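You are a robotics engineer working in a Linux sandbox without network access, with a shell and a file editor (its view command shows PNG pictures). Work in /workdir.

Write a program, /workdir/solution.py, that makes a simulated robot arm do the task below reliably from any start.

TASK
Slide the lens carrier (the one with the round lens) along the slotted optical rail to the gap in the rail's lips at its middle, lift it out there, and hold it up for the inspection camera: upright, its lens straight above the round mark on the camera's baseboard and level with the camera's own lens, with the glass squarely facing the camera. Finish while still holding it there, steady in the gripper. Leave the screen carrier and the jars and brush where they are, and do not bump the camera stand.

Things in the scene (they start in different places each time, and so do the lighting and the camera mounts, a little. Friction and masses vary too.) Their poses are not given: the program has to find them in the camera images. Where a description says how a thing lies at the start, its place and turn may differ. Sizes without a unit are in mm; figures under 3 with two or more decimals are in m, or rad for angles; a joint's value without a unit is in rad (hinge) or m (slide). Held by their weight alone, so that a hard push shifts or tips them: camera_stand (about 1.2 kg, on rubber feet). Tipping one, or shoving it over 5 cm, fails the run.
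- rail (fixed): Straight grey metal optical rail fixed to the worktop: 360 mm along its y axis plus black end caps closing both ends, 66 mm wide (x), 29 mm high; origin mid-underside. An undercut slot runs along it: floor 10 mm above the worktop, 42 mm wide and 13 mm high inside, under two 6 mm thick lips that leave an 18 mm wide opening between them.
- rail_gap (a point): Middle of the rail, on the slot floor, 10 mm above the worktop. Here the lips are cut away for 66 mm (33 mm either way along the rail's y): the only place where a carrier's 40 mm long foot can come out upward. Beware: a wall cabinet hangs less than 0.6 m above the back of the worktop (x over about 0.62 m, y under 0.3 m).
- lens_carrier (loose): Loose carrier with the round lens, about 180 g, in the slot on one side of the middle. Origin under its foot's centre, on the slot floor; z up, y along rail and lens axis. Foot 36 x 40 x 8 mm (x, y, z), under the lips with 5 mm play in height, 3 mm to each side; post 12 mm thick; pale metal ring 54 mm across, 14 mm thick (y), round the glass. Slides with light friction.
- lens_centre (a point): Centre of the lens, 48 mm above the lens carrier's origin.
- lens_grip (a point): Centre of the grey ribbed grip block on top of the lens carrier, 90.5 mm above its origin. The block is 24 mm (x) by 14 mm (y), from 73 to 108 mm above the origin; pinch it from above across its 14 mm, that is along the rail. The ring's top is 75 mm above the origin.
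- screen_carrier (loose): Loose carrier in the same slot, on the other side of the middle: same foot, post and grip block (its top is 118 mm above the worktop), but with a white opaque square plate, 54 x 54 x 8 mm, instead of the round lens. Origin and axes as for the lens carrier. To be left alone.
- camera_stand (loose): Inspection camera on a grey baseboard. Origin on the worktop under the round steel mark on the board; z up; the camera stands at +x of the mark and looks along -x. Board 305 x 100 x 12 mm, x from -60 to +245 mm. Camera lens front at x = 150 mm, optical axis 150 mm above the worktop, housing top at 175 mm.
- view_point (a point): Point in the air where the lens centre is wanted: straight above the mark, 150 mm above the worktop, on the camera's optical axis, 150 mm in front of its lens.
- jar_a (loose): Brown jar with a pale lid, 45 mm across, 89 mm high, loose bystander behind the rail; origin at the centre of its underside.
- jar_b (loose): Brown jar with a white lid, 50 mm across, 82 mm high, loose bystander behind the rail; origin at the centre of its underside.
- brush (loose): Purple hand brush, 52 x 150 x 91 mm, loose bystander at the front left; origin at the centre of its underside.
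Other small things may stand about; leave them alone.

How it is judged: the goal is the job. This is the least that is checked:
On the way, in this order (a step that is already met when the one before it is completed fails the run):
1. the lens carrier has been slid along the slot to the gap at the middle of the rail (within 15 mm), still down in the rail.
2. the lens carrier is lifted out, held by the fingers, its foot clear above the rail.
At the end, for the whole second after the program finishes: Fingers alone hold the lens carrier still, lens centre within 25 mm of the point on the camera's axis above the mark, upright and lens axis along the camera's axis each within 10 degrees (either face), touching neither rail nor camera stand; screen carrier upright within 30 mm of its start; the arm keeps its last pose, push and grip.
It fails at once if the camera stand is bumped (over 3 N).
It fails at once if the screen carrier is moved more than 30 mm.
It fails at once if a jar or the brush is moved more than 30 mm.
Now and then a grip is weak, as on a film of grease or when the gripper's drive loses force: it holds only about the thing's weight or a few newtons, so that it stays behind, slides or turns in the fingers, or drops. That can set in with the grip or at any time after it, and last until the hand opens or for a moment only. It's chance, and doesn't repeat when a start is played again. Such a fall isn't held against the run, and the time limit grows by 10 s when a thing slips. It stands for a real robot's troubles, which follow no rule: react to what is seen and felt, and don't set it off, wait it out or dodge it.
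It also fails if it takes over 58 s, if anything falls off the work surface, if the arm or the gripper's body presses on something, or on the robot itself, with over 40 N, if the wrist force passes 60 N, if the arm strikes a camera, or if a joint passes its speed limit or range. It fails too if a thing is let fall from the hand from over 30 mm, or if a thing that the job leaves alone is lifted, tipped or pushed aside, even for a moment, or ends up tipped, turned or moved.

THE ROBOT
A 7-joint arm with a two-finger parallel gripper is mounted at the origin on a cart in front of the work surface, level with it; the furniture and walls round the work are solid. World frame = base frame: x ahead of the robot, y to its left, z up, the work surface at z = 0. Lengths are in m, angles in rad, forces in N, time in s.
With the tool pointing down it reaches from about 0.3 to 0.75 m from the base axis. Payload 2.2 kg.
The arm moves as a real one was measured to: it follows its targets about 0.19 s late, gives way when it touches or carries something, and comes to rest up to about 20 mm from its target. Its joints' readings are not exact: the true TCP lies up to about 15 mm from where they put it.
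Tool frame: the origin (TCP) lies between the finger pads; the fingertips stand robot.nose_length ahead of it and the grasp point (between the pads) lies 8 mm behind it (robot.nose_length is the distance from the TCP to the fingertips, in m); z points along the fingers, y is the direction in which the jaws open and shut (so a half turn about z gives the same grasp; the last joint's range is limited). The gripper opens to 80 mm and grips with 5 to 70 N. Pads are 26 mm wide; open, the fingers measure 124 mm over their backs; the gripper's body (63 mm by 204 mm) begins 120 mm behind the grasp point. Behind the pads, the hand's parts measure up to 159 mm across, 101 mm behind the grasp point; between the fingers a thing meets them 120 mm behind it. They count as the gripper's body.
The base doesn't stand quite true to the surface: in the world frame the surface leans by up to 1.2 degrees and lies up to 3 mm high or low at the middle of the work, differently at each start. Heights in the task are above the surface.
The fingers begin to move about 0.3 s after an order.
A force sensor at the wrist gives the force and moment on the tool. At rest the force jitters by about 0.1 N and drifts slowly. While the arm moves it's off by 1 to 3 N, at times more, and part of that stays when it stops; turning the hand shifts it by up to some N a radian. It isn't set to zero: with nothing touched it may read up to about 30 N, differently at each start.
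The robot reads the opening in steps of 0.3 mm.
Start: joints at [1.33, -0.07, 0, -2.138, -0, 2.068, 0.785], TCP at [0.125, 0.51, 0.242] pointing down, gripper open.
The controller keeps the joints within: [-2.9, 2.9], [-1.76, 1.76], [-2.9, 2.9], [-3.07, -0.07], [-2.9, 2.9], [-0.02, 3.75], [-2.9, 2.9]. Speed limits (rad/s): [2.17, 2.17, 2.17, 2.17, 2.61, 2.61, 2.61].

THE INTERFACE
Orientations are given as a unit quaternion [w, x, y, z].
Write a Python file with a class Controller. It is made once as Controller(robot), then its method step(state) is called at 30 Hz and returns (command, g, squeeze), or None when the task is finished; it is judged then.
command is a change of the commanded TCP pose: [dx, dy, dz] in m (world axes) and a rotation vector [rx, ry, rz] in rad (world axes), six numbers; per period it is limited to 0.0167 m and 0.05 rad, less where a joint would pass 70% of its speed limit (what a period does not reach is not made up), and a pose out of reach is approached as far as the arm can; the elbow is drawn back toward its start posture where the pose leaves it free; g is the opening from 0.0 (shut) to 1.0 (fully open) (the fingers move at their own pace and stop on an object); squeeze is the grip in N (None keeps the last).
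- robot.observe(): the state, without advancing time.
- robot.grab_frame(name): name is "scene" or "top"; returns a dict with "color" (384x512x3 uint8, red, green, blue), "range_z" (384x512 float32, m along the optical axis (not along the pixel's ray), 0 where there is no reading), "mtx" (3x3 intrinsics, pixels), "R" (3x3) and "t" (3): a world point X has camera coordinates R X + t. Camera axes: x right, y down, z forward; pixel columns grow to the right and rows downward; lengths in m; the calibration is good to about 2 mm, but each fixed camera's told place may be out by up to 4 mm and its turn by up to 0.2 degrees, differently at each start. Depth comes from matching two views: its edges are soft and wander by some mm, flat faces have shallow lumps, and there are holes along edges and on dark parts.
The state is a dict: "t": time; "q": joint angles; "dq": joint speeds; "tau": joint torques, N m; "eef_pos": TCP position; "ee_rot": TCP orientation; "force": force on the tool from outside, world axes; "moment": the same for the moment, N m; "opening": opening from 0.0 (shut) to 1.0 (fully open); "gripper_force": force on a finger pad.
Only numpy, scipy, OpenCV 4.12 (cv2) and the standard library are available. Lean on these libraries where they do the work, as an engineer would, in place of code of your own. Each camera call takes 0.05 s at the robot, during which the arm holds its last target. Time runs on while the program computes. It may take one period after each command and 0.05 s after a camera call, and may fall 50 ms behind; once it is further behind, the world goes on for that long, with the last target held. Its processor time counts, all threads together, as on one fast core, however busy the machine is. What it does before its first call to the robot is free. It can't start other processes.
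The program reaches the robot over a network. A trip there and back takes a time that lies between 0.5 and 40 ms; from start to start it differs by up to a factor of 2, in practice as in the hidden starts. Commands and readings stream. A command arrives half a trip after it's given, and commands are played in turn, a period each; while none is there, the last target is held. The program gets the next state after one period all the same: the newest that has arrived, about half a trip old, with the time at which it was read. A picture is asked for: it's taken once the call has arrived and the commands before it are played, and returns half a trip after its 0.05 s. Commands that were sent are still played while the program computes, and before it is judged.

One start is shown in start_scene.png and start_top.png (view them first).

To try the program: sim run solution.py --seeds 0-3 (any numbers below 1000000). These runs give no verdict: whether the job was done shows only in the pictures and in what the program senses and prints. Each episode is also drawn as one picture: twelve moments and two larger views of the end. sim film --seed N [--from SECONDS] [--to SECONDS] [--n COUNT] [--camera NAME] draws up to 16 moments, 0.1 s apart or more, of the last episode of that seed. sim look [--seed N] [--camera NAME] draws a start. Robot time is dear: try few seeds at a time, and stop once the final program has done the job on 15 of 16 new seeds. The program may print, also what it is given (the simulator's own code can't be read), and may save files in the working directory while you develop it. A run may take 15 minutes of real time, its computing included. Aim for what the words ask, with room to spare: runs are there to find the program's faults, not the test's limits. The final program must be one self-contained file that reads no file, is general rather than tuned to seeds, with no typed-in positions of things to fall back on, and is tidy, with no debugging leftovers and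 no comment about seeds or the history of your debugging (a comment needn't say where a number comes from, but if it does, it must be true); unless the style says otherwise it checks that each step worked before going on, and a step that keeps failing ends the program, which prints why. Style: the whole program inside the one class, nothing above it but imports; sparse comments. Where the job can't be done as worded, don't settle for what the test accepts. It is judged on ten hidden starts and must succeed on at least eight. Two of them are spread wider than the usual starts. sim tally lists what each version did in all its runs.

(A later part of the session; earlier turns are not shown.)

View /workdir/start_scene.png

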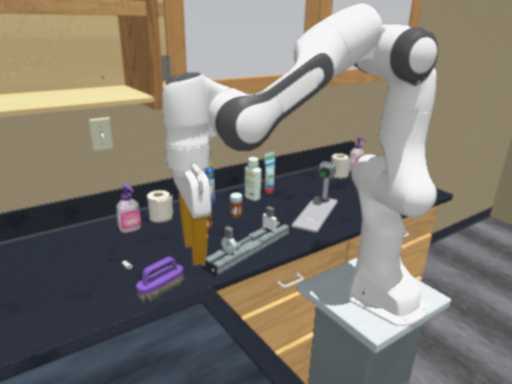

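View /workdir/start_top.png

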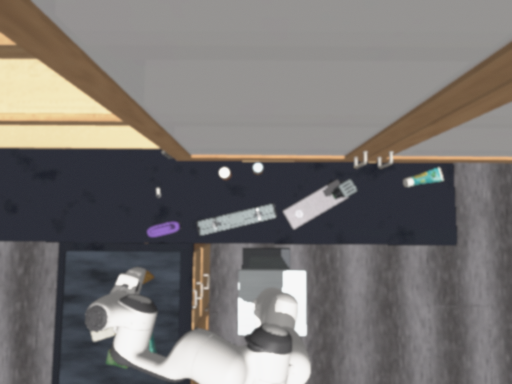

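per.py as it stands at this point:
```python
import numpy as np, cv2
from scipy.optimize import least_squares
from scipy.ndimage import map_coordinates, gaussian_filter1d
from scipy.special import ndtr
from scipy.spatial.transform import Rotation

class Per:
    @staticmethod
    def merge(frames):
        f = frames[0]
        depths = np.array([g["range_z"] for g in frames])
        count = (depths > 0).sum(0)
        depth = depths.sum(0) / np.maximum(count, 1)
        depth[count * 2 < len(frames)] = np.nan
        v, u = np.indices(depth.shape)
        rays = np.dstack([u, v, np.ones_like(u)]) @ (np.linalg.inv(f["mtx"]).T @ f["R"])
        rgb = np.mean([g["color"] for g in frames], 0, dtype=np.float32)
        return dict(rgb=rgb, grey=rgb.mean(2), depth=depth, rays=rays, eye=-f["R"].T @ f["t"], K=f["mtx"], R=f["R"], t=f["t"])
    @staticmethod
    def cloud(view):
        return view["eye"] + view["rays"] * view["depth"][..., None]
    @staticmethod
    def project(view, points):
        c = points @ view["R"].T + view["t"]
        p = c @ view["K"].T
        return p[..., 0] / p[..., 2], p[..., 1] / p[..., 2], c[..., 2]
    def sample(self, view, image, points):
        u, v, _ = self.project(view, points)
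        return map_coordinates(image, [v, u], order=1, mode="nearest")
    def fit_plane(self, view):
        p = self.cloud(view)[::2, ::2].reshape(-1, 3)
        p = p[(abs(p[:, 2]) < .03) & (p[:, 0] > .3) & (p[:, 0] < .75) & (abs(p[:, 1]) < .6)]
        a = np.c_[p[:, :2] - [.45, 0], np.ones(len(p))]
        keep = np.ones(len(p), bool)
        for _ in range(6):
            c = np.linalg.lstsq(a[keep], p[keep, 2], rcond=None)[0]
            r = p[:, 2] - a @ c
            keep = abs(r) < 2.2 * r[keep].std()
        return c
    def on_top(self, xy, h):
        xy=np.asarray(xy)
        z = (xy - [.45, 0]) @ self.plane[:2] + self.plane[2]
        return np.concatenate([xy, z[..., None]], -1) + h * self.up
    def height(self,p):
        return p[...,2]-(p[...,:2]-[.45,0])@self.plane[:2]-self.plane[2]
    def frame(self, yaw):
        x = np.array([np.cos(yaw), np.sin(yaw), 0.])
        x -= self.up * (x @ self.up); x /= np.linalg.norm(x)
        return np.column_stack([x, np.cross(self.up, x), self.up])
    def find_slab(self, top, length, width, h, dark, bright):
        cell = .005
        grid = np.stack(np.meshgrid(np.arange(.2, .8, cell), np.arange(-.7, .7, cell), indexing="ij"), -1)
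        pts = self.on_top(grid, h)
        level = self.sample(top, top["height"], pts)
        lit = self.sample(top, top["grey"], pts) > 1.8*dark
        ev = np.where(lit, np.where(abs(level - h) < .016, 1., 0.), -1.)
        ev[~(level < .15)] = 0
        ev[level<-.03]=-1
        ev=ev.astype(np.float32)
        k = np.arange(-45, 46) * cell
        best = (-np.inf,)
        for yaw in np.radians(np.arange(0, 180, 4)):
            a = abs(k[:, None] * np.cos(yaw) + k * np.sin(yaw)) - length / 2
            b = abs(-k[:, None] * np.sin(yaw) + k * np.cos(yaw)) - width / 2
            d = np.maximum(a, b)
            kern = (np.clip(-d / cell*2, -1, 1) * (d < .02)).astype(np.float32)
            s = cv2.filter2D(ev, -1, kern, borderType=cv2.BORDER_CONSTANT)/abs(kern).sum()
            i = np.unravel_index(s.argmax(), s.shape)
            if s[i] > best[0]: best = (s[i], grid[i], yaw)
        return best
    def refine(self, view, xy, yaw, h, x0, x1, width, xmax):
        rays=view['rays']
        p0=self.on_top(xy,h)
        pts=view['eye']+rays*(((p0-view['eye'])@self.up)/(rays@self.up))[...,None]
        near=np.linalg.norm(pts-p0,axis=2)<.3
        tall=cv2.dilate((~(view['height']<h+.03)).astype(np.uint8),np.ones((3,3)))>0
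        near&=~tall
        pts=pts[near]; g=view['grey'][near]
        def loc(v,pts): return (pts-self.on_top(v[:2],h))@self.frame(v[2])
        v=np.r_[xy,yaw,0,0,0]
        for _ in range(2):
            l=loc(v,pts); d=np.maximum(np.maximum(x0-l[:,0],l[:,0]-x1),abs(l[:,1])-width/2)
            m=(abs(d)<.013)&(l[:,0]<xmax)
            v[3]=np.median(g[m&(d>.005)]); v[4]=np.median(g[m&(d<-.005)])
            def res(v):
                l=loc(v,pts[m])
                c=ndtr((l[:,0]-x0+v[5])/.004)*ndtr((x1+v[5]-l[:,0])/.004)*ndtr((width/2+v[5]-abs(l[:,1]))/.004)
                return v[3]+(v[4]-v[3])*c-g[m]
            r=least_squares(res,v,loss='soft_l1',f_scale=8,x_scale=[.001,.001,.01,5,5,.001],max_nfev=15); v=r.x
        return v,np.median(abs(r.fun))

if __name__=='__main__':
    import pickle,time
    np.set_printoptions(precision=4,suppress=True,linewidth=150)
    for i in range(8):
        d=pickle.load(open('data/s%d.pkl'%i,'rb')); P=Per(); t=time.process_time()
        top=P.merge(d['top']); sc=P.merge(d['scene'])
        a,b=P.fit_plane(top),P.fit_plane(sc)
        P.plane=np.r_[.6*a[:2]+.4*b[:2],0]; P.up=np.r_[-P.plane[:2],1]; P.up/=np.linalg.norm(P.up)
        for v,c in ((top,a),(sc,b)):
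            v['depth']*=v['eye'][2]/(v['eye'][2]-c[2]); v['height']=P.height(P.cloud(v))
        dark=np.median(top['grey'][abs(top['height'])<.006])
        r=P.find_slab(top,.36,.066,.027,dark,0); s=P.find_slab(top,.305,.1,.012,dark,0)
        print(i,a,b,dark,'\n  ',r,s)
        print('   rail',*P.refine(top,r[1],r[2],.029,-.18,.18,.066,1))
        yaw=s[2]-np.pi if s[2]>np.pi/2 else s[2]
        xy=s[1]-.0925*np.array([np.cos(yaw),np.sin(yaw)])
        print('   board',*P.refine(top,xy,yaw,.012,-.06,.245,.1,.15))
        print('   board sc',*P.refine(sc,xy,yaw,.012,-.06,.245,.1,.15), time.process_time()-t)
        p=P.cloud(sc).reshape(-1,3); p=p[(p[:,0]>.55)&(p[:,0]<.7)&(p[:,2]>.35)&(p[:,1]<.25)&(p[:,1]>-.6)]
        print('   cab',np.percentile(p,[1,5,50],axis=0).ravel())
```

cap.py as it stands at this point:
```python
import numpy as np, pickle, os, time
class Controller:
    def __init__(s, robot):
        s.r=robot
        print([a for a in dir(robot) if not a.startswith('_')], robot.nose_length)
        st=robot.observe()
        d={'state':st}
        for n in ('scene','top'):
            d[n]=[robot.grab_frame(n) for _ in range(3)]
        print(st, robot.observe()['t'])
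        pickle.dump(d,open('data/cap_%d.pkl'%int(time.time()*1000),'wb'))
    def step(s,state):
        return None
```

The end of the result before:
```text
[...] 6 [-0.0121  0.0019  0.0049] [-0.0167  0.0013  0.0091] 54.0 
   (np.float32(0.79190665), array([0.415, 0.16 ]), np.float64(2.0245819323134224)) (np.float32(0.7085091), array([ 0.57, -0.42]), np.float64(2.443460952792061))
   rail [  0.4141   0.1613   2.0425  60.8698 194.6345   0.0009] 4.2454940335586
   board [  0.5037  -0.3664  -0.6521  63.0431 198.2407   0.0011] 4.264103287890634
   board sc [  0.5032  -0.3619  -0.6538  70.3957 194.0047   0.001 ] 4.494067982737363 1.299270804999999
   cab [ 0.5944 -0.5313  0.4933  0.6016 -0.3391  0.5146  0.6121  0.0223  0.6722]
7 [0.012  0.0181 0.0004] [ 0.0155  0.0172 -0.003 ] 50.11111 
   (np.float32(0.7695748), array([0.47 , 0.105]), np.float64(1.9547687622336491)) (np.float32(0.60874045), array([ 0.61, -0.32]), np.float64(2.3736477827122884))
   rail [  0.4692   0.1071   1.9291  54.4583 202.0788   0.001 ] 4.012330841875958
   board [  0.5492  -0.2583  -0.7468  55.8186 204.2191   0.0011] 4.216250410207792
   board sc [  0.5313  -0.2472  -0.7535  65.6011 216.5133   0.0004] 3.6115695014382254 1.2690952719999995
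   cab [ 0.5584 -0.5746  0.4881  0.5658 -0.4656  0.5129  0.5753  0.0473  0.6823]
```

```bash
cd /workdir; cat > v3.py <<'E'
from per import *
import pickle
np.set_printoptions(precision=4,suppress=True,linewidth=150)
ims=[]
for i in (0,1,6,7):
    d=pickle.load(open('data/s%d.pkl'%i,'rb')); P=Per()
    row=[]
    A=np.zeros((500,500,3),np.uint8);B=np.zeros((500,700,3),np.uint8)
    for n,col in (('top',(0,255,0)),('scene',(0,128,255))):
        v=P.merge(d[n]); c=P.fit_plane(v); v['depth']*=v['eye'][2]/(v['eye'][2]-c[2])
        p=P.cloud(v).reshape(-1,3); p=p[(p[:,0]>.3)&(p[:,0]<.99)&(p[:,2]>-.02)&(p[:,2]<.95)&(p[:,1]<.6)&(p[:,1]>-.75)]
        q=p[(p[:,1]<.25)]
        A[(490-q[:,2]*500).astype(int).clip(0,499),(q[:,0]*500).astype(int)]=col
        q=p[(p[:,2]>.4)&(p[:,2]<.75)]
        B[(499-q[:,0]*500).astype(int),(310-q[:,1]*500).astype(int).clip(0,699)]=col
    for x in (.5,.6,.7): A[::4,int(x*500)]=255; B[int(499-x*500),::4]=255; A[int(490-x*500),::4]=255
    for y in (0,-.2,-.4): B[::4,int(310-y*500)]=255
    ims.append(np.hstack([A,B]))
cv2.imwrite('a.png',np.vstack(ims))
def fk(q):
    T=np.eye(4);o=[]
    for (a,dd,al),t in zip([(0,.333,0),(0,0,-1),(0,.316,1),(.0825,0,1),(-.0825,.384,-1),(0,0,1),(.088,0,1)],q):
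        al*=np.pi/2;c,s,ca,sa=np.cos(t),np.sin(t),np.cos(al),np.sin(al)
        T=T@np.array([[c,-s,0,a],[s*ca,c*ca,-sa,-sa*dd],[s*sa,c*sa,ca,ca*dd],[0,0,0,1]]);o.append(T[:3,3])
    return T,np.array(o)
T,o=fk(d['state']['q']);print(o,T[:3,:3].T@(d['state']['eef_pos']-T[:3,3]))
E
python3 v3.py; sim look --seed 7 --camera scene; sim look --seed 7 --camera foo
```

View /workdir/a.png

```text
[[ 0.      0.      0.333 ]
 [ 0.      0.      0.333 ]
 [-0.0048 -0.0197  0.6483]
 [ 0.0148  0.0602  0.6536]
 [ 0.1045  0.4256  0.5409]
 [ 0.1045  0.4256  0.5409]
 [ 0.1255  0.5111  0.5404]] [-0.     -0.      0.3013]
picture: /workdir/pics/look_1.png
refused: cameras: scene, top
```

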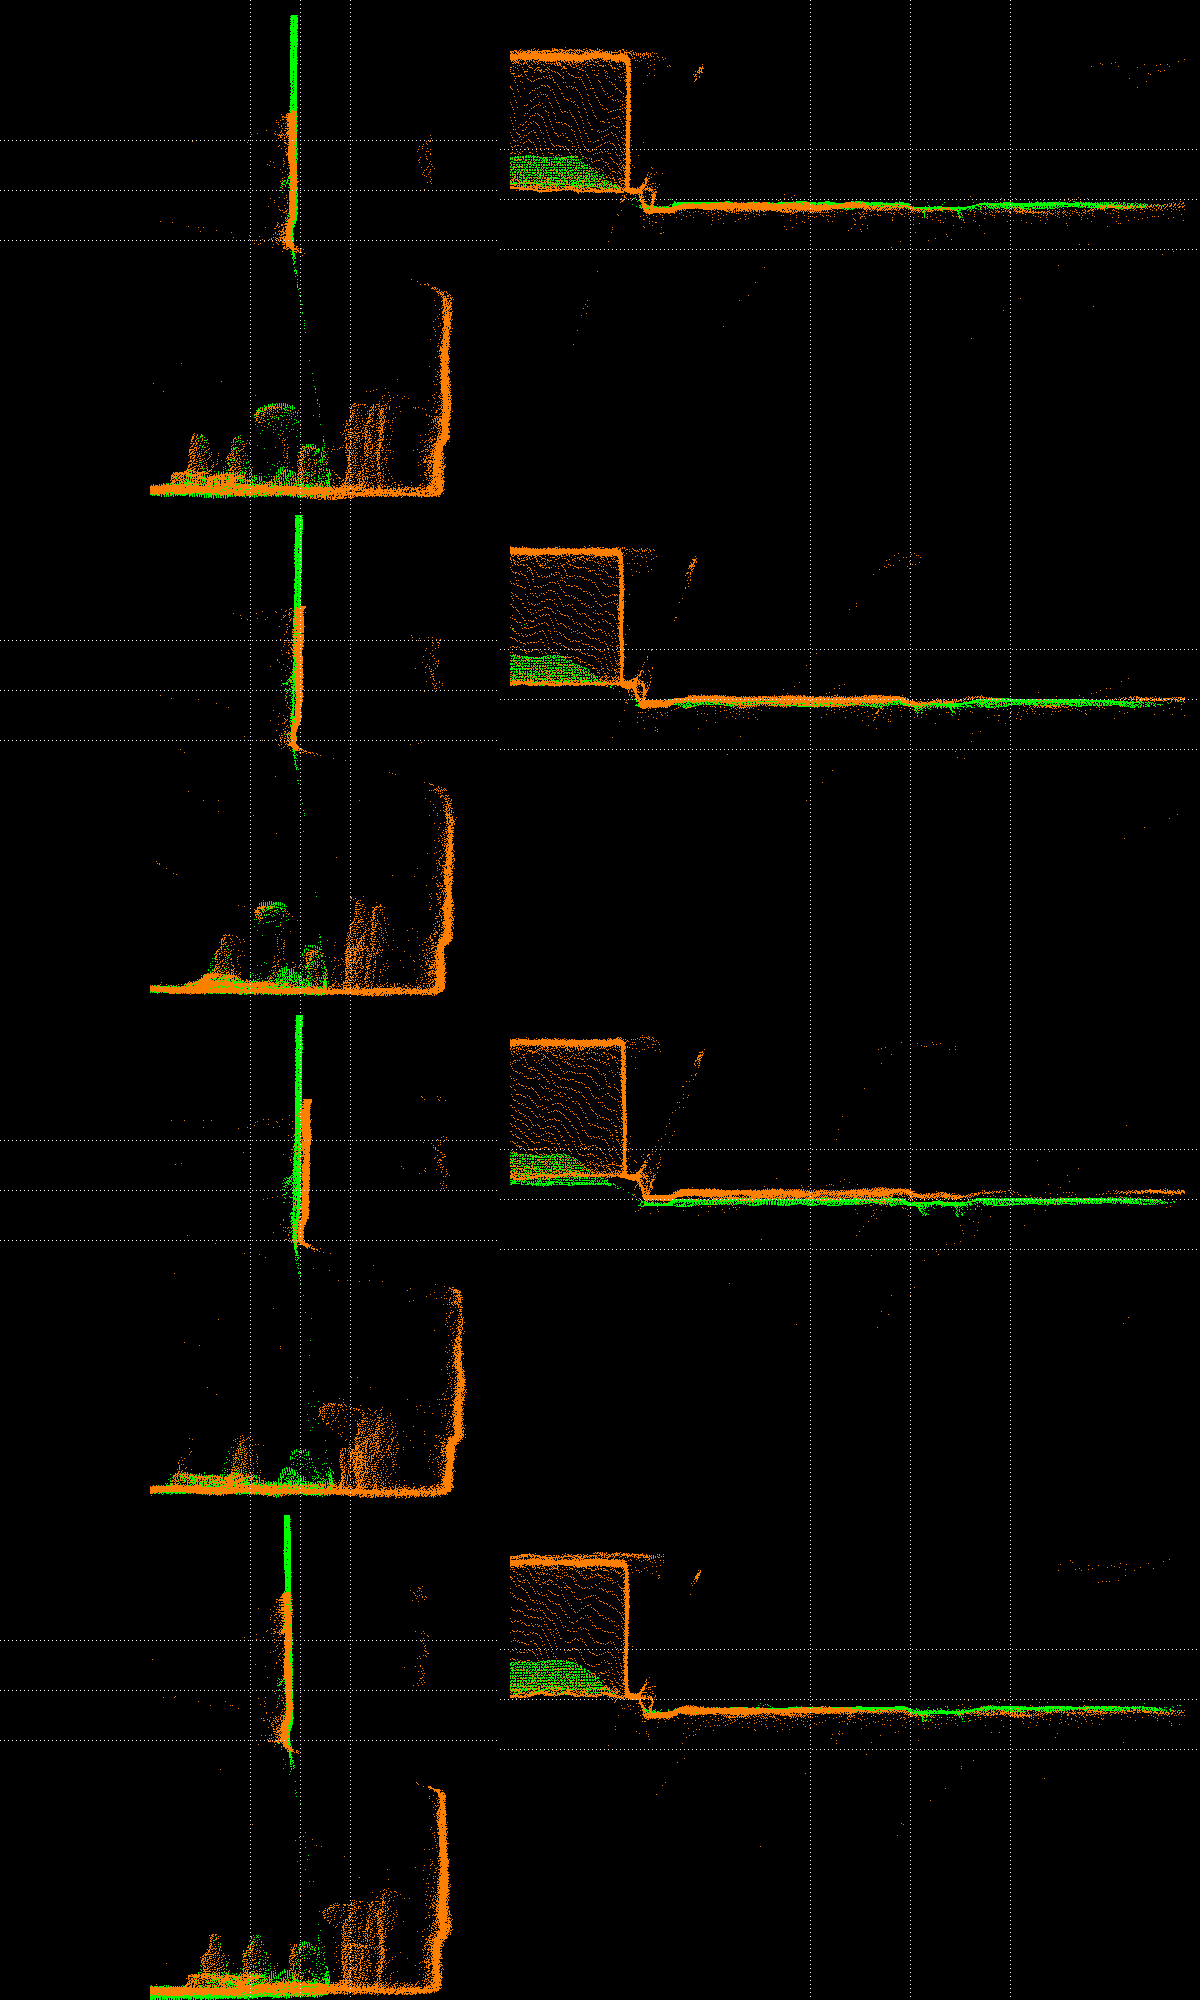

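```bash
cd /workdir; python3 - <<'E'
src=open('per.py').read().split("if __name__")[0].replace('class Per:','class Controller:')
src+='''
    def __init__(self, robot):
        self.robot=robot; self.state=robot.observe(); self.tag='%.3f'%self.state['force'][0]
        self.pos=self.state['eef_pos'].copy(); self.rot=self.quat(self.state['ee_rot']); self.g=1.
        self.log=[]; self.pics=[]; self.job=self.run()
    def quat(self,q): return Rotation.from_quat(np.roll(q,-1))
    def step(self,state):
        self.state=state; self.log.append((state,self.pos.copy(),self.rot.as_quat(),self.g))
        c=next(self.job,None)
        if c is None:
            import pickle; pickle.dump((self.log,self.pics),open('data/p_%s.pkl'%self.tag,'wb')); return None
        return c,self.g,40.
    def send(self,pos,rot):
        c=np.r_[pos-self.pos,(rot*self.rot.inv()).as_rotvec()]; self.pos,self.rot=pos,rot; return c
    def wait(self,s):
        for _ in range(round(s*30)): yield np.zeros(6)
    def glide(self,pos,rot,speed=.25):
        p0,r0=self.pos,self.rot; w=(rot*r0.inv()).as_rotvec()
        n=int(30*max(1.57*np.linalg.norm(pos-p0)/speed,1.57*np.linalg.norm(w)/.9,.4))
        for i in range(1,n+1):
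            s=.5-.5*np.cos(np.pi*i/n); yield self.send(p0+s*(pos-p0),Rotation.from_rotvec(s*w)*r0)
    def go(self,pos,rot):
        yield from self.glide(pos,rot); yield from self.wait(.7)
        for _ in range(3):
            e=pos-self.state['eef_pos']; w=(rot*self.quat(self.state['ee_rot']).inv()).as_rotvec()
            print('%.1f'%self.state['t'],np.round(e*1000,1),np.round(np.degrees(w),2),np.round(self.state['force'],1))
            if _==2: break
            yield from self.glide(self.pos+e,Rotation.from_rotvec(w)*self.rot); yield from self.wait(.5)
    def snap(self,name):
        self.pics.append((name,self.state,{n:[self.robot.grab_frame(n) for _ in range(3)] for n in ('scene','top')}))
    def run(self):
        P=self; self.snap('start'); d=self.pics[0][2]
        top=P.merge(d['top']); sc=P.merge(d['scene'])
        a,b=P.fit_plane(top),P.fit_plane(sc)
        P.plane=np.r_[.6*a[:2]+.4*b[:2],0]; P.up=np.r_[-P.plane[:2],1]; P.up/=np.linalg.norm(P.up)
        for v,c in ((top,a),(sc,b)):
            v['depth']*=v['eye'][2]/(v['eye'][2]-c[2]); v['height']=P.height(P.cloud(v))
        dark=np.median(top['grey'][abs(top['height'])<.006])
        r=P.find_slab(top,.36,.066,.027,dark,0); s=P.find_slab(top,.305,.1,.012,dark,0)
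        v=P.refine(top,r[1],r[2],.029,-.18,.18,.066,1)[0]
        yaw=s[2]-np.pi if s[2]>np.pi/2 else s[2]
        xy=s[1]-.0925*np.array([np.cos(yaw),np.sin(yaw)])
        F=P.frame(v[2]-np.pi/2); o=P.on_top(v[:2],0); flip=Rotation.from_euler('x',np.pi)
        R=Rotation.from_matrix(F)*flip
        yield from self.go(o+F@[-.02,0,.2],R); self.snap('mid')
        yield from self.go(o+F@[0,.12,.16],R); self.snap('left')
        self.g=.5; yield from self.wait(1); self.snap('left_half')
        self.g=0; yield from self.wait(1); self.snap('left_shut')
        self.g=.5
        yield from self.go(o+F@[0,-.12,.16],R); self.snap('right_half')
        yield from self.go(o+F@[0,-.12,.16],R*Rotation.from_euler('y',.35)); self.snap('right_tilt')
        self.g=.175
        R2=Rotation.from_matrix(P.frame(yaw+np.pi/2))*flip
        yield from self.glide(o+F@[0,-.12,.22],R)
        yield from self.go(P.on_top(xy,.185),R2); self.snap('view')
'''
open('probe.py','w').write(src)
E
sim run probe.py --seeds 0-2
```

```text
seed 0: ran (29.14 s, 0.83 s of it while the program computed)
  peaks (forces smoothed over 0.04 s; joint_speed as a share of its limit): {'wrist_N': 1.66, 'joint_speed': 0.55}
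  printed:
    5.3 [7.  1.2 1.3] [ 0.5  -0.21  0.76] [ 12.   14.1 -28.7]
    6.2 [0.1 0.3 0.3] [ 0.05 -0.04  0.02] [ 12.1  14.3 -28.7]
    7.1 [ 0.1  0.1 -0.2] [ 0.03 -0.   -0.  ] [ 12.1  14.4 -28.7]
    9.1 [3.  4.2 1.2] [ 0.76 -0.27 -1.38] [ 12.   14.2 -28.7]
    10.0 [0.2 2.3 0.2] [0.12 0.12 0.06] [ 11.9  13.9 -28.4]
    10.9 [1.1 0.5 0.2] [-0.03  0.06  0.02] [ 12.2  14.2 -28.4]
    16.6 [ 4.5 -3.4  1.6] [-0.31  0.26  1.13] [ 12.1  14.3 -28.5]
    17.6 [-1.8  0.8  0.6] [ 0.17  0.48 -0.01] [ 12.1  14.1 -28.8]
    18.4 [-1.8  1.5  0.4] [ 0.38  0.47 -0.11] [ 12.   14.  -28.6]
    20.3 [-0.8  2.8  4.3] [ 0.25 -1.32  0.74] [ 12.1  14.2 -27. ]
    21.2 [-0.6  0.4  0.5] [-0.04 -0.07  0.01] [ 12.   14.2 -26.8]
    22.1 [-0.1  0.2  0.2] [-0.11  0.   -0.01] [ 12.   14.3 -26.8]
    25.5 [ 3.9 -6.6  0.4] [-0.91 -0.34  1.11] [ 10.5  16.4 -28.4]
    26.4 [ 1.7 -0.4  0.9] [ 0.09 -0.06 -0.03] [ 10.3  16.3 -28.6]
    27.3 [0.9 2.1 0.1] [ 0.54 -0.23 -0.18] [ 10.5  16.6 -28.5]
seed 1: ran (28.62 s, 1.07 s of it while the program computed)
  peaks (forces smoothed over 0.04 s; joint_speed as a share of its limit): {'wrist_N': 1.77, 'joint_speed': 0.59}
  printed:
    4.5 [6.4 3.5 1.4] [ 0.12 -0.41 -1.22] [ -0.9 -16.   -7.5]
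    5.4 [-1.1  2.2  0.2] [ 0.52  0.28 -0.17] [ -0.8 -16.   -7.1]
    6.3 [ 0.   0.3 -0.2] [0.15 0.09 0.38] [ -1.  -16.1  -7.4]
    8.3 [2.4 5.2 2.9] [ 0.68  0.2  -1.33] [ -0.6 -16.2  -7.2]
    9.2 [ 0.1  0.7 -1.4] [-0.    0.33 -0.11] [ -0.8 -16.2  -7.3]
    10.1 [-0.  -0.5  0.4] [-0.07  0.1   0.06] [ -0.8 -16.2  -7.1]
    15.9 [-1.3 -3.8  3.5] [ 0.16 -1.04  1.28] [ -0.8 -16.   -7.3]
    16.8 [-0.  -0.3 -0.2] [-0.15 -0.05  0.01] [ -1.  -16.1  -7.2]
    17.7 [0.1 0.2 0.1] [ 0.06  0.03 -0.07] [ -0.8 -16.   -7.4]
    19.5 [-0.3 -2.7  4.3] [-0.14 -1.25 -0.85] [ -1.2 -16.4  -8.2]
    20.4 [-0.5 -0.5  0.3] [-0.04 -0.1  -0.09] [ -1.4 -16.2  -8.4]
    21.3 [-0.1  0.1  0.2] [ 0.04  0.   -0.02] [ -1.5 -16.5  -8.2]
    24.8 [ 3.1 -3.3 -1.3] [-0.39 -0.46  1.06] [  0.5 -16.4  -7.4]
    25.7 [0.7 2.5 0.2] [ 0.57 -0.15 -0.18] [  0.4 -16.5  -7.5]
    26.6 [ 0.2  0.5 -0.1] [ 0.13 -0.03 -0.06] [  0.4 -16.6  -7.5]
seed 2: ran (28.67 s, 0.84 s of it while the program computed)
  peaks (forces smoothed over 0.04 s; joint_speed as a share of its limit): {'wrist_N': 1.78, 'joint_speed': 0.61}
  printed:
    5.1 [6.1 4.3 1.4] [ 0.62 -0.1  -1.36] [ -1.6  -7.  -24.5]
    6.0 [0.2 0.4 0.3] [ 0.07 -0.04 -0.05] [ -1.9  -6.9 -24.2]
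    6.9 [ 0.1  0.1 -0.2] [0.03 0.01 0.13] [ -1.8  -7.1 -24.3]
    8.9 [4.8 3.2 2.6] [ 0.46 -0.08 -1.28] [ -1.6  -7.2 -24.4]
    9.8 [ 0.4  0.6 -1.1] [ 0.2   0.35 -0.15] [ -1.8  -7.  -24.4]
    10.7 [-0.5 -0.3  0.3] [0.09 0.2  0.02] [ -1.8  -7.1 -24.6]
    16.3 [-3.2  0.2  4.4] [ 0.8  -0.87  0.96] [ -1.8  -6.9 -24.4]
    17.2 [ 0.   1.7 -0.4] [ 0.36  0.01 -0.12] [ -2.   -7.  -24.6]
    18.1 [ 0.3 -0.2  0. ] [-0.05  0.01 -0.02] [ -1.8  -7.1 -24.6]
    19.8 [-2.3 -0.9  5.3] [ 0.24 -0.97  0.47] [ -2.1  -6.9 -24.6]
    20.7 [-0.5 -0.8  0.1] [-0.1  -0.05  0.19] [ -1.8  -6.9 -24.8]
    21.6 [-0.2  0.3  0.3] [-0.02 -0.02  0.01] [ -2.   -6.9 -24.6]
    25.1 [-1.8 -1.5  2.1] [-0.76 -1.02  1.14] [ -0.9  -7.  -24.4]
    26.0 [-0.1  1.5  1. ] [ 0.17 -0.2  -0.11] [ -0.8  -6.8 -24.4]
    26.9 [0.8 1.7 0.2] [ 0.44 -0.21 -0.2 ] [ -1.2  -7.2 -24.5]
seed 0 drawn, picture: /workdir/pics/film_11_0.png
seed 1 drawn, picture: /workdir/pics/film_11_1.png
seed 2 drawn, picture: /workdir/pics/film_11_2.png
3 run
```

```bash
cd /workdir; ls data; cat > v4.py <<'E'
from per import *
import pickle,sys
log,pics=pickle.load(open(sys.argv[1],'rb'));P=Per()
tiles=[]
for name,st,fr in pics[1:]:
    for n in ('scene','top'):
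        if n=='top' and name not in('right_tilt',): continue
        v=P.merge(fr[n]);u,w,_=P.project(v,st['eef_pos'])
        im=cv2.getRectSubPix(v['rgb'],(100,120),(float(round(u))-.5,float(round(w))-.5)).astype(np.uint8)
        im=cv2.resize(im,None,fx=4,fy=4,interpolation=cv2.INTER_CUBIC)
        cv2.circle(im,(int((u-round(u)+50.5)*4),int((w-round(w)+60.5)*4)),3,(255,0,0),-1)
        cv2.putText(im,name,(5,20),0,.7,(255,255,0),2);tiles.append(im)
cv2.imwrite(sys.argv[2],np.vstack([np.hstack(tiles[:4]),np.hstack(tiles[4:8])])[...,::-1])
E
python3 v4.py data/p_8.727.pkl a.png; python3 v4.py data/p_2.600.pkl b.png
```

View /workdir/a.png

View /workdir/b.png

View /workdir/pics/film_11_0.png

```text
p_-0.650.pkl
p_2.600.pkl
p_8.727.pkl
s0.pkl
s1.pkl
s2.pkl
s3.pkl
s4.pkl
s5.pkl
s6.pkl
s7.pkl
```

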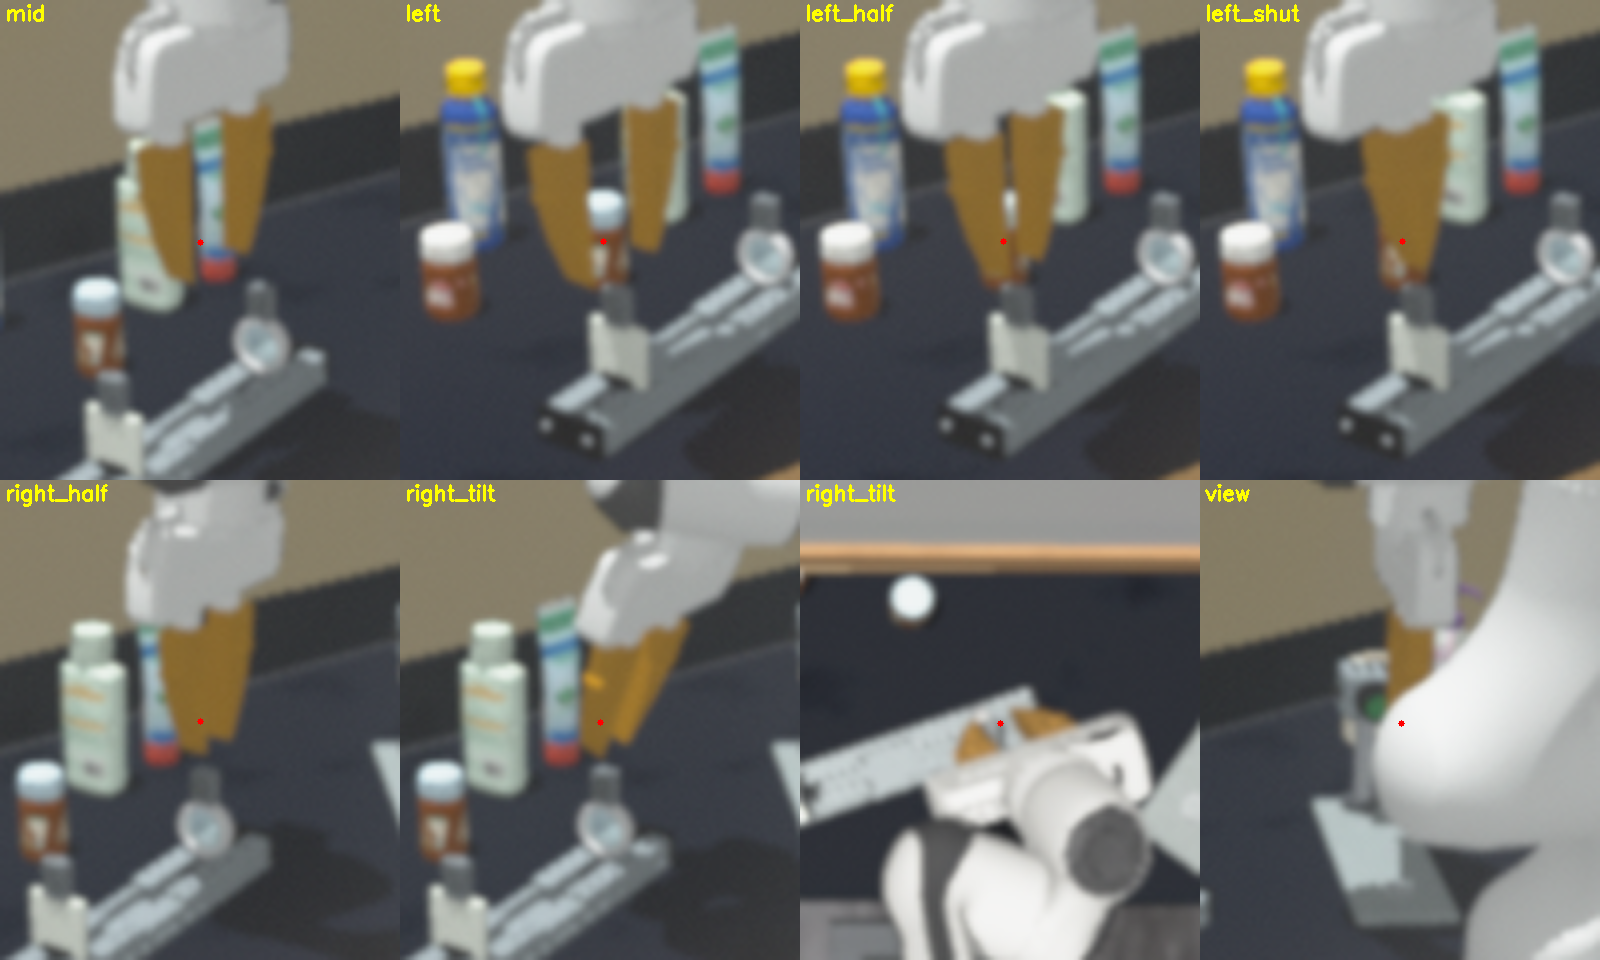

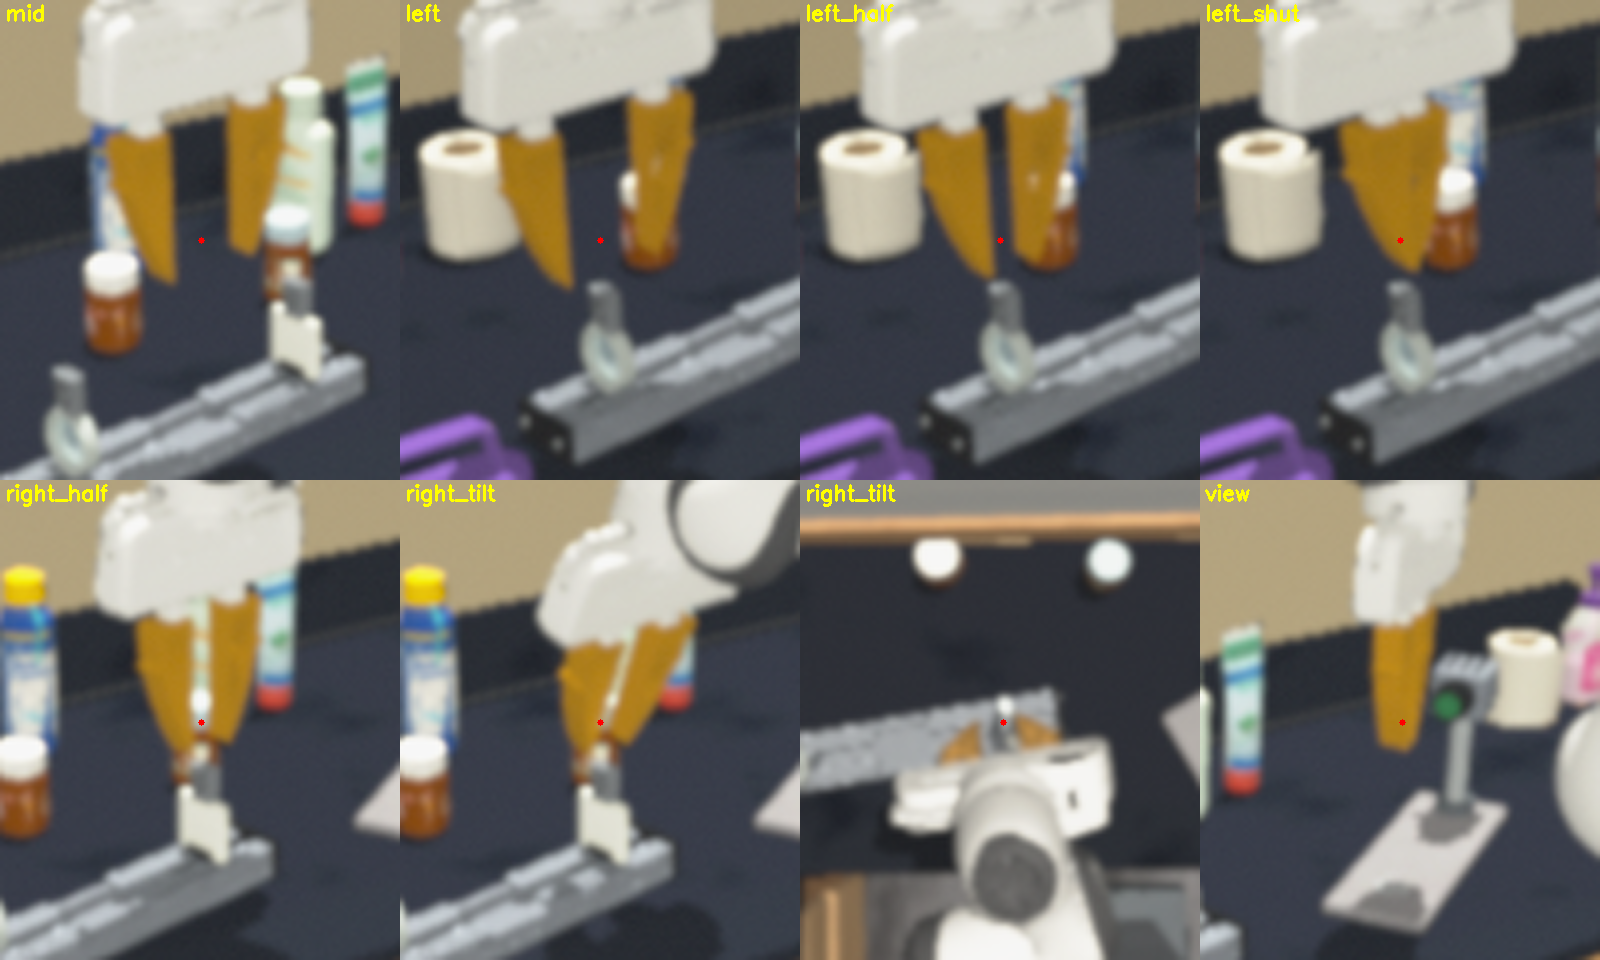

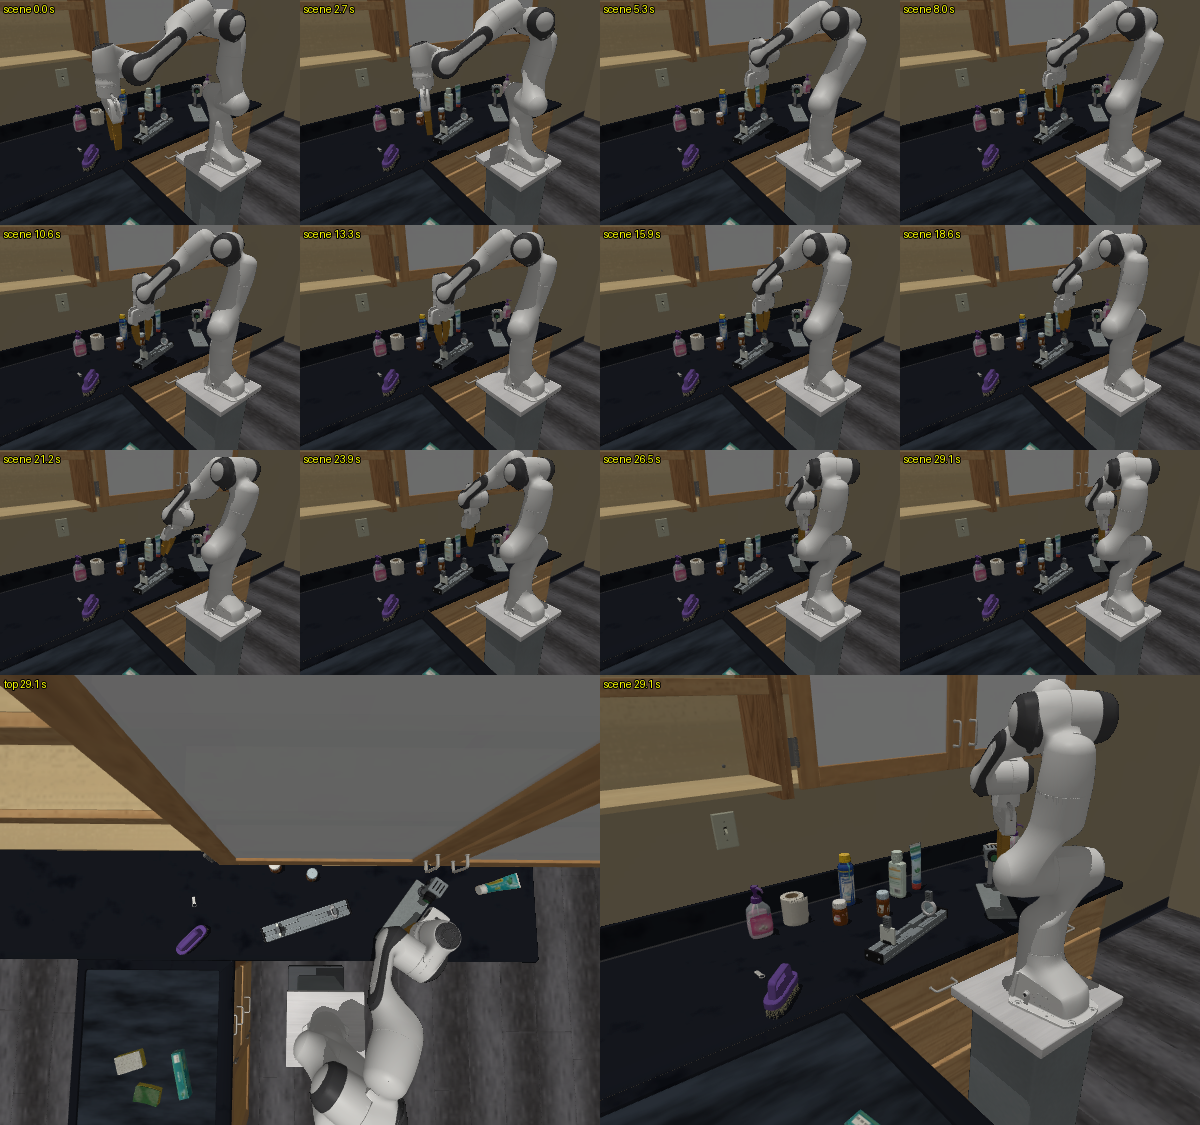

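```bash
cd /workdir; cat > fing.py <<'E'
from per import *
import pickle,glob
np.set_printoptions(precision=4,suppress=True,linewidth=150)
P=Per()
def orange(rgb):
    r,g,b=np.moveaxis(rgb,-1,0)
    c=r-b; hue=(g-b)/np.maximum(c,1)
    return np.clip(c/np.maximum(r,40)/.7,0,1)*np.clip((hue-.4)/.12,0,1)
def hull_dist(view,pts,px):
    u,v,_=P.project(view,pts); p=np.c_[u,v]
    h=p[cv2.convexHull(p.astype(np.float32),returnPoints=False)[:,0]]
    e=np.roll(h,-1,0)-h; n=np.c_[e[:,1],-e[:,0]]/np.linalg.norm(e,axis=1)[:,None]
    return (px@n.T-(h*n).sum(1)).max(1)
def verts(sh,gap,side):
    w0,w1,t0,t1,zk,t2=sh
    return np.array([[sx*w/2,side*(gap/2+y),z] for w,t,z in((w0,t0,.011),(w1,t1,-zk),(w1,t2,-.105)) for sx in(-1,1) for y in (0,t)])
obs=[]
for f in ('data/p_8.727.pkl','data/p_2.600.pkl','data/p_-0.650.pkl'):
    log,pics=pickle.load(open(f,'rb'))
    for name,st,fr in pics[1:]:
        if name=='view' and '2.6' not in f: continue
        v=P.merge(fr['scene']); R=Rotation.from_quat(np.roll(st['ee_rot'],-1)).as_matrix()
        box=np.array([[x,y,z] for x in(-.03,.03) for y in(-.09,.09) for z in(.035,-.06)])
        px=np.indices((384,512))[::-1].reshape(2,-1).T
        m=hull_dist(v,st['eef_pos']+box@R.T,px)<0
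        obs.append((f,name,v,st['eef_pos'],R,st['opening']*.08,px[m],orange(v['rgb']).ravel()[m]))
def model(o,sh,d):
    f,name,v,p,R,gap,px,a=o
    p=p+v['R'][:2].T@d
    return ndtr(-np.minimum(*[hull_dist(v,p+verts(sh,gap,s)@R.T,px) for s in(-1,1)])/.8)
if __name__=='__main__':
    sh=np.array([.026,.026,.004,.035,.07,.035]); D=np.zeros((len(obs),2))
    for it in range(4):
        for i,o in enumerate(obs): D[i]=least_squares(lambda d:model(o,sh,d)-o[-1],D[i],x_scale=.001,diff_step=None,loss='soft_l1',f_scale=.3).x
        r=least_squares(lambda s:np.concatenate([model(o,s[:6],d+s[6:])-o[-1] for o,d in zip(obs,D)]),np.r_[sh,0,0],x_scale=.001,loss='soft_l1',f_scale=.3); sh=r.x[:6];D+=r.x[6:];print(sh,r.cost)
    t=[]
    for o,d in zip(obs,D):
        print(o[0],o[1],d*1000)
        im=np.zeros((384,512,3));im[o[6][:,1],o[6][:,0],2]=o[7];im[o[6][:,1],o[6][:,0],1]=model(o,sh,d)
        c=o[6].mean(0).astype(int);t.append(cv2.resize(im[c[1]-35:c[1]+35,c[0]-35:c[0]+35]*255,None,fx=4,fy=4,interpolation=0))
    cv2.imwrite('a.png',np.vstack([np.hstack(t[i:i+6]) for i in(0,6,13)]))
E
python3 fing.py
```

View /workdir/a.png

```text
[0.0272 0.0251 0.0026 0.04   0.0727 0.0369] 163.6928093225625
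[0.0271 0.0249 0.003  0.04   0.0721 0.0375] 162.25794414361764
[0.027  0.0249 0.0031 0.04   0.0719 0.0376] 162.16404319243765
[0.027  0.0249 0.0032 0.04   0.0719 0.0376] 162.1570823437158
data/p_8.727.pkl mid [7.9171 8.0895]
data/p_8.727.pkl left [7.336  8.6879]
data/p_8.727.pkl left_half [7.3755 9.8226]
data/p_8.727.pkl left_shut [6.9301 9.807 ]
data/p_8.727.pkl right_half [ 7.2904 10.1343]
data/p_8.727.pkl right_tilt [ 6.5765 12.4219]
data/p_2.600.pkl mid [1.5633 8.0728]
data/p_2.600.pkl left [ 3.0877 12.5991]
data/p_2.600.pkl left_half [2.3516 9.9423]
data/p_2.600.pkl left_shut [1.7428 9.2338]
data/p_2.600.pkl right_half [-0.2956 12.7066]
data/p_2.600.pkl right_tilt [-0.3077 11.6747]
data/p_2.600.pkl view [-3.4758 11.1921]
data/p_-0.650.pkl mid [-2.6472 11.2451]
data/p_-0.650.pkl left [ 0.677  16.3174]
data/p_-0.650.pkl left_half [ 0.6058 11.8625]
data/p_-0.650.pkl left_shut [-2.2287 10.5682]
data/p_-0.650.pkl right_half [-4.4101  9.2021]
data/p_-0.650.pkl right_tilt [-1.2417  9.2269]
[ WARN:0@7.726] global loadsave.cpp:1063 imwrite_ Unsupported depth image for selected encoder is fallbacked to CV_8U.
```

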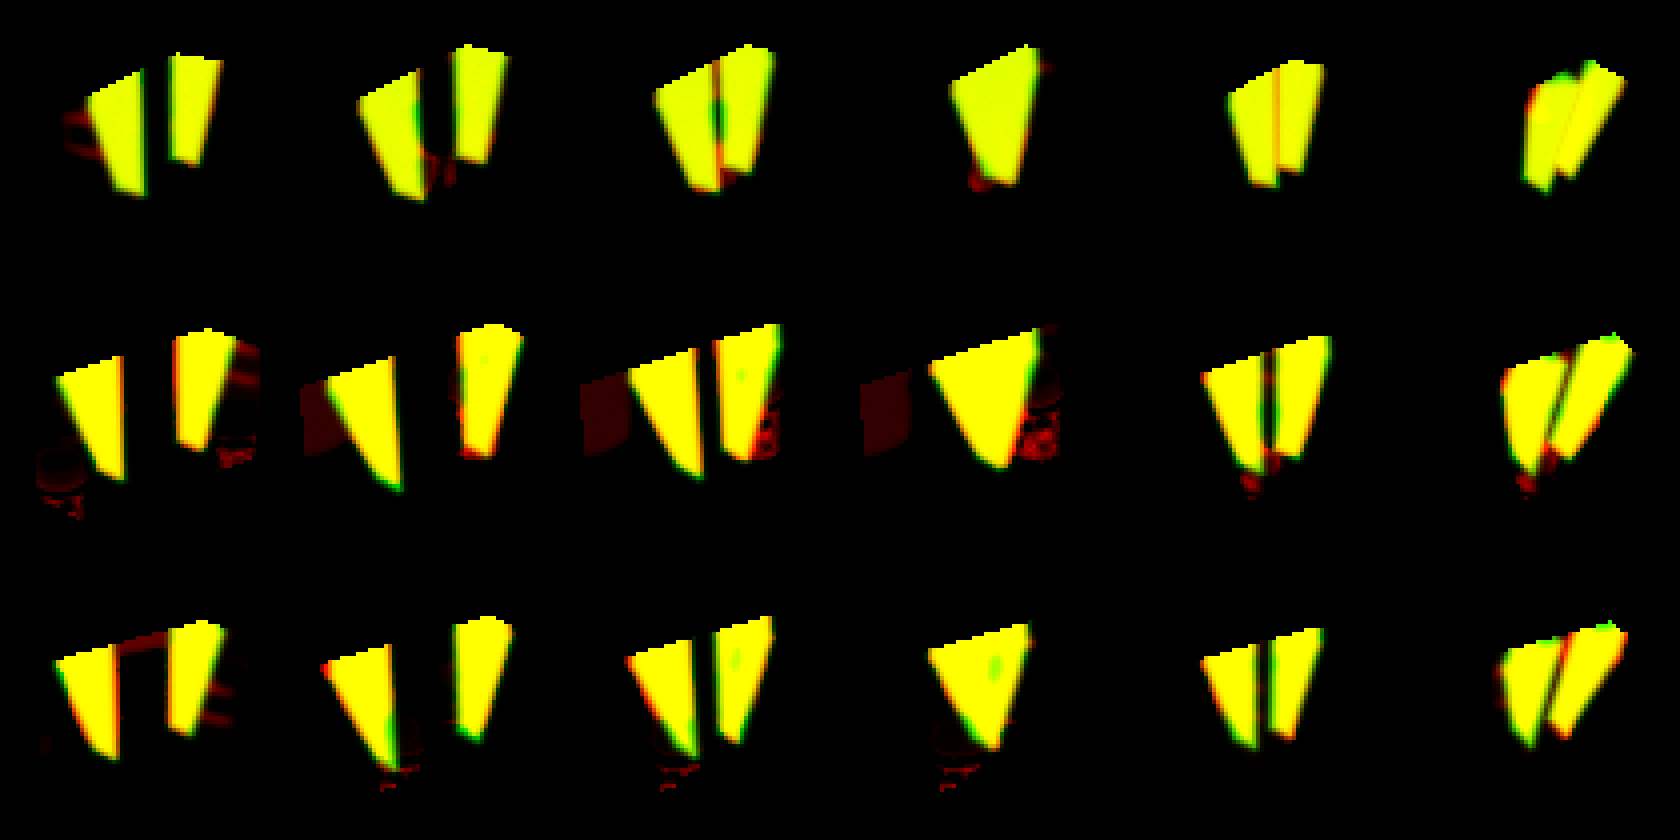

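```bash
cd /workdir; cat > fing2.py <<'E'
from fing import *
from scipy.ndimage import distance_transform_edt
def matte(o,sh,d):
    f,name,v,p,R,gap,px,a=o
    p=p+v['R'][:2].T@d
    lo=px.min(0)-6;hi=px.max(0)+7
    g=np.stack(np.meshgrid(np.arange(lo[0],hi[0]),np.arange(lo[1],hi[1])),-1)
    D=np.minimum(*[hull_dist(v,p+verts(sh,gap,s)@R.T,g.reshape(-1,2)) for s in(-1,1)]).reshape(g.shape[:2])
    I=v['rgb'][lo[1]:hi[1],lo[0]:hi[0]]; I=I-.7*I.mean(2,keepdims=True)
    near=lambda m:I[tuple(distance_transform_edt(~m,return_distances=False,return_indices=True))]
    F=near(D<-1.8);B=near(D>2)
    c=((F-B)**2).sum(2); al=((I-B)*(F-B)).sum(2)/(c+1)
    w=c/(c+900)*(abs(D)<2)
    k=(px[:,1]-lo[1],px[:,0]-lo[0])
    return al[k],w[k]
sh=np.array([.026,.026,.004,.04,.072,.037]); D=np.zeros((len(obs),2))
for i,o in enumerate(obs): D[i]=least_squares(lambda d:model(o,sh,d)-o[-1],D[i],x_scale=.001,loss='soft_l1',f_scale=.3).x
for it in range(4):
    M=[]
    for i,o in enumerate(obs):
        al,w=matte(o,sh,D[i]);M.append((al,w))
        D[i]=least_squares(lambda d:w*(model(o,sh,d)-al),D[i],x_scale=.001,loss='soft_l1',f_scale=.15).x
    r=least_squares(lambda s:np.concatenate([m[1]*(model(o,s[:6],d+s[6:])-m[0]) for o,d,m in zip(obs,D,M)]),np.r_[sh,0,0],x_scale=.001,loss='soft_l1',f_scale=.15); sh=r.x[:6];D+=r.x[6:];print(sh,r.cost)
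for o,d in zip(obs,D): print(o[0],o[1],d*1000)
log,pics=pickle.load(open('data/p_8.727.pkl','rb'))
for k in list(range(0,110,4)):
    s,p,q,g=log[k]; print('%.2f'%s['t'],p*1000,s['eef_pos']*1000,s['force'])
E
python3 fing2.py
```

```text
[0.0258 0.0253 0.0043 0.0391 0.0706 0.0371] 36.04084057108232
[0.0258 0.0248 0.0043 0.039  0.0702 0.0374] 35.884752357550084
[0.0258 0.0247 0.0044 0.039  0.0701 0.0375] 35.86643042102552
[0.0257 0.0247 0.0045 0.0389 0.0699 0.0376] 35.986193003244914
data/p_8.727.pkl mid [7.9147 8.1445]
data/p_8.727.pkl left [7.2176 9.0113]
data/p_8.727.pkl left_half [7.5927 9.4769]
data/p_8.727.pkl left_shut [7.3676 9.0206]
data/p_8.727.pkl right_half [ 6.7291 10.6396]
data/p_8.727.pkl right_tilt [ 6.0805 12.126 ]
data/p_2.600.pkl mid [1.0957 5.9125]
data/p_2.600.pkl left [2.8282 8.0369]
data/p_2.600.pkl left_half [1.9542 6.9388]
data/p_2.600.pkl left_shut [0.9159 5.982 ]
data/p_2.600.pkl right_half [-0.2762  8.869 ]
data/p_2.600.pkl right_tilt [0.7716 8.1553]
data/p_2.600.pkl view [-3.6304  9.3674]
data/p_-0.650.pkl mid [-2.389  10.0264]
data/p_-0.650.pkl left [-0.1286 12.8485]
data/p_-0.650.pkl left_half [0.2218 9.9821]
data/p_-0.650.pkl left_shut [-1.5314  8.5151]
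data/p_-0.650.pkl right_half [-3.6114  8.2947]
data/p_-0.650.pkl right_tilt [-0.279   7.4745]
0.00 [125.0856 509.4039 239.0755] [125.0856 509.4039 239.0755] [  8.7271  17.0132 -28.5125]
1.45 [126.2802 507.651  238.9223] [125.0944 509.4087 239.0784] [  8.7159  17.0076 -28.5115]
1.58 [129.8448 502.4205 238.465 ] [125.1204 509.3993 239.0785] [  8.7378  17.0995 -28.4481]
1.72 [135.722  493.7967 237.7111] [126.3958 508.5377 238.4882] [  8.5758  17.5717 -28.4157]
1.85 [143.8172 481.9181 236.6726] [130.5753 504.8198 235.8711] [  8.6595  17.4976 -28.7597]
1.98 [154.0002 466.9761 235.3663] [137.8529 496.7117 232.9136] [  8.593   17.4404 -28.853 ]
2.12 [166.1072 449.211  233.8131] [147.6522 484.2092 231.4499] [  8.2953  17.3325 -28.4472]
2.25 [179.9432 428.9086 232.0382] [159.1744 468.52   230.8333] [  9.0053  17.3023 -28.1976]
2.38 [195.2858 406.3956 230.07  ] [171.8407 450.0129 229.9779] [  8.6216  16.962  -29.1099]
2.52 [211.8881 382.0343 227.9402] [186.4317 428.7774 228.6078] [  8.8358  16.889  -28.8517]
2.65 [229.4828 356.2166 225.6831] [202.9102 405.0539 226.8191] [  9.7582  16.9646 -28.6601]
2.78 [247.787  329.3581 223.335 ] [220.5499 379.4001 224.8407] [ 10.5902  17.0044 -29.6779]
2.92 [266.506  301.8907 220.9337] [238.8657 352.3122 222.7794] [ 10.7954  16.7916 -28.9076]
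3.05 [285.3387 274.2565 218.5178] [257.5325 324.2729 220.6626] [ 10.3817  15.8551 -28.1053]
3.18 [303.982  246.9002 216.1261] [276.1977 295.8514 218.4957] [ 10.5162  15.8713 -29.0178]
3.32 [322.1361 220.2619 213.7973] [294.5045 267.6377 216.2819] [ 11.4586  14.9295 -28.7306]
3.45 [339.5087 194.7701 211.5687] [312.3177 240.1458 214.1031] [ 10.8263  15.7487 -27.9725]
3.58 [355.8203 170.8352 209.4762] [329.4272 213.8376 211.9774] [ 11.3693  15.3424 -28.7139]
3.72 [370.8086 148.8423 207.5534] [345.2704 189.0218 210.3318] [ 11.4637  15.0055 -28.9228]
3.85 [384.2322 129.1451 205.8314] [359.0937 165.9386 209.8424] [ 12.2654  14.8116 -28.3357]
3.98 [395.8753 112.0606 204.3378] [370.8188 144.8077 208.7491] [ 11.4878  14.8507 -27.9556]
4.12 [405.5504  97.8638 203.0967] [380.689  125.9747 205.9361] [ 12.2778  13.8682 -28.5578]
4.25 [413.102   86.783  202.1279] [389.9852 109.6487 203.4844] [ 12.1885  13.8359 -28.2992]
4.38 [418.4084  78.9966 201.4472] [398.8893  96.0419 202.1363] [ 11.444   14.5308 -28.8084]
4.52 [421.3844  74.6298 201.0654] [406.28    85.1631 201.1284] [ 12.2606  14.1258 -28.7369]
4.65 [422.0568  73.6432 200.9792] [411.6033  76.9617 200.1767] [ 12.4407  14.0306 -28.8114]
4.78 [422.0568  73.6432 200.9792] [414.4774  72.216  199.4719] [ 12.1971  13.7266 -28.8177]
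4.92 [422.0568  73.6432 200.9792] [415.158   71.5428 199.3159] [ 12.2691  14.2106 -28.5955]
```

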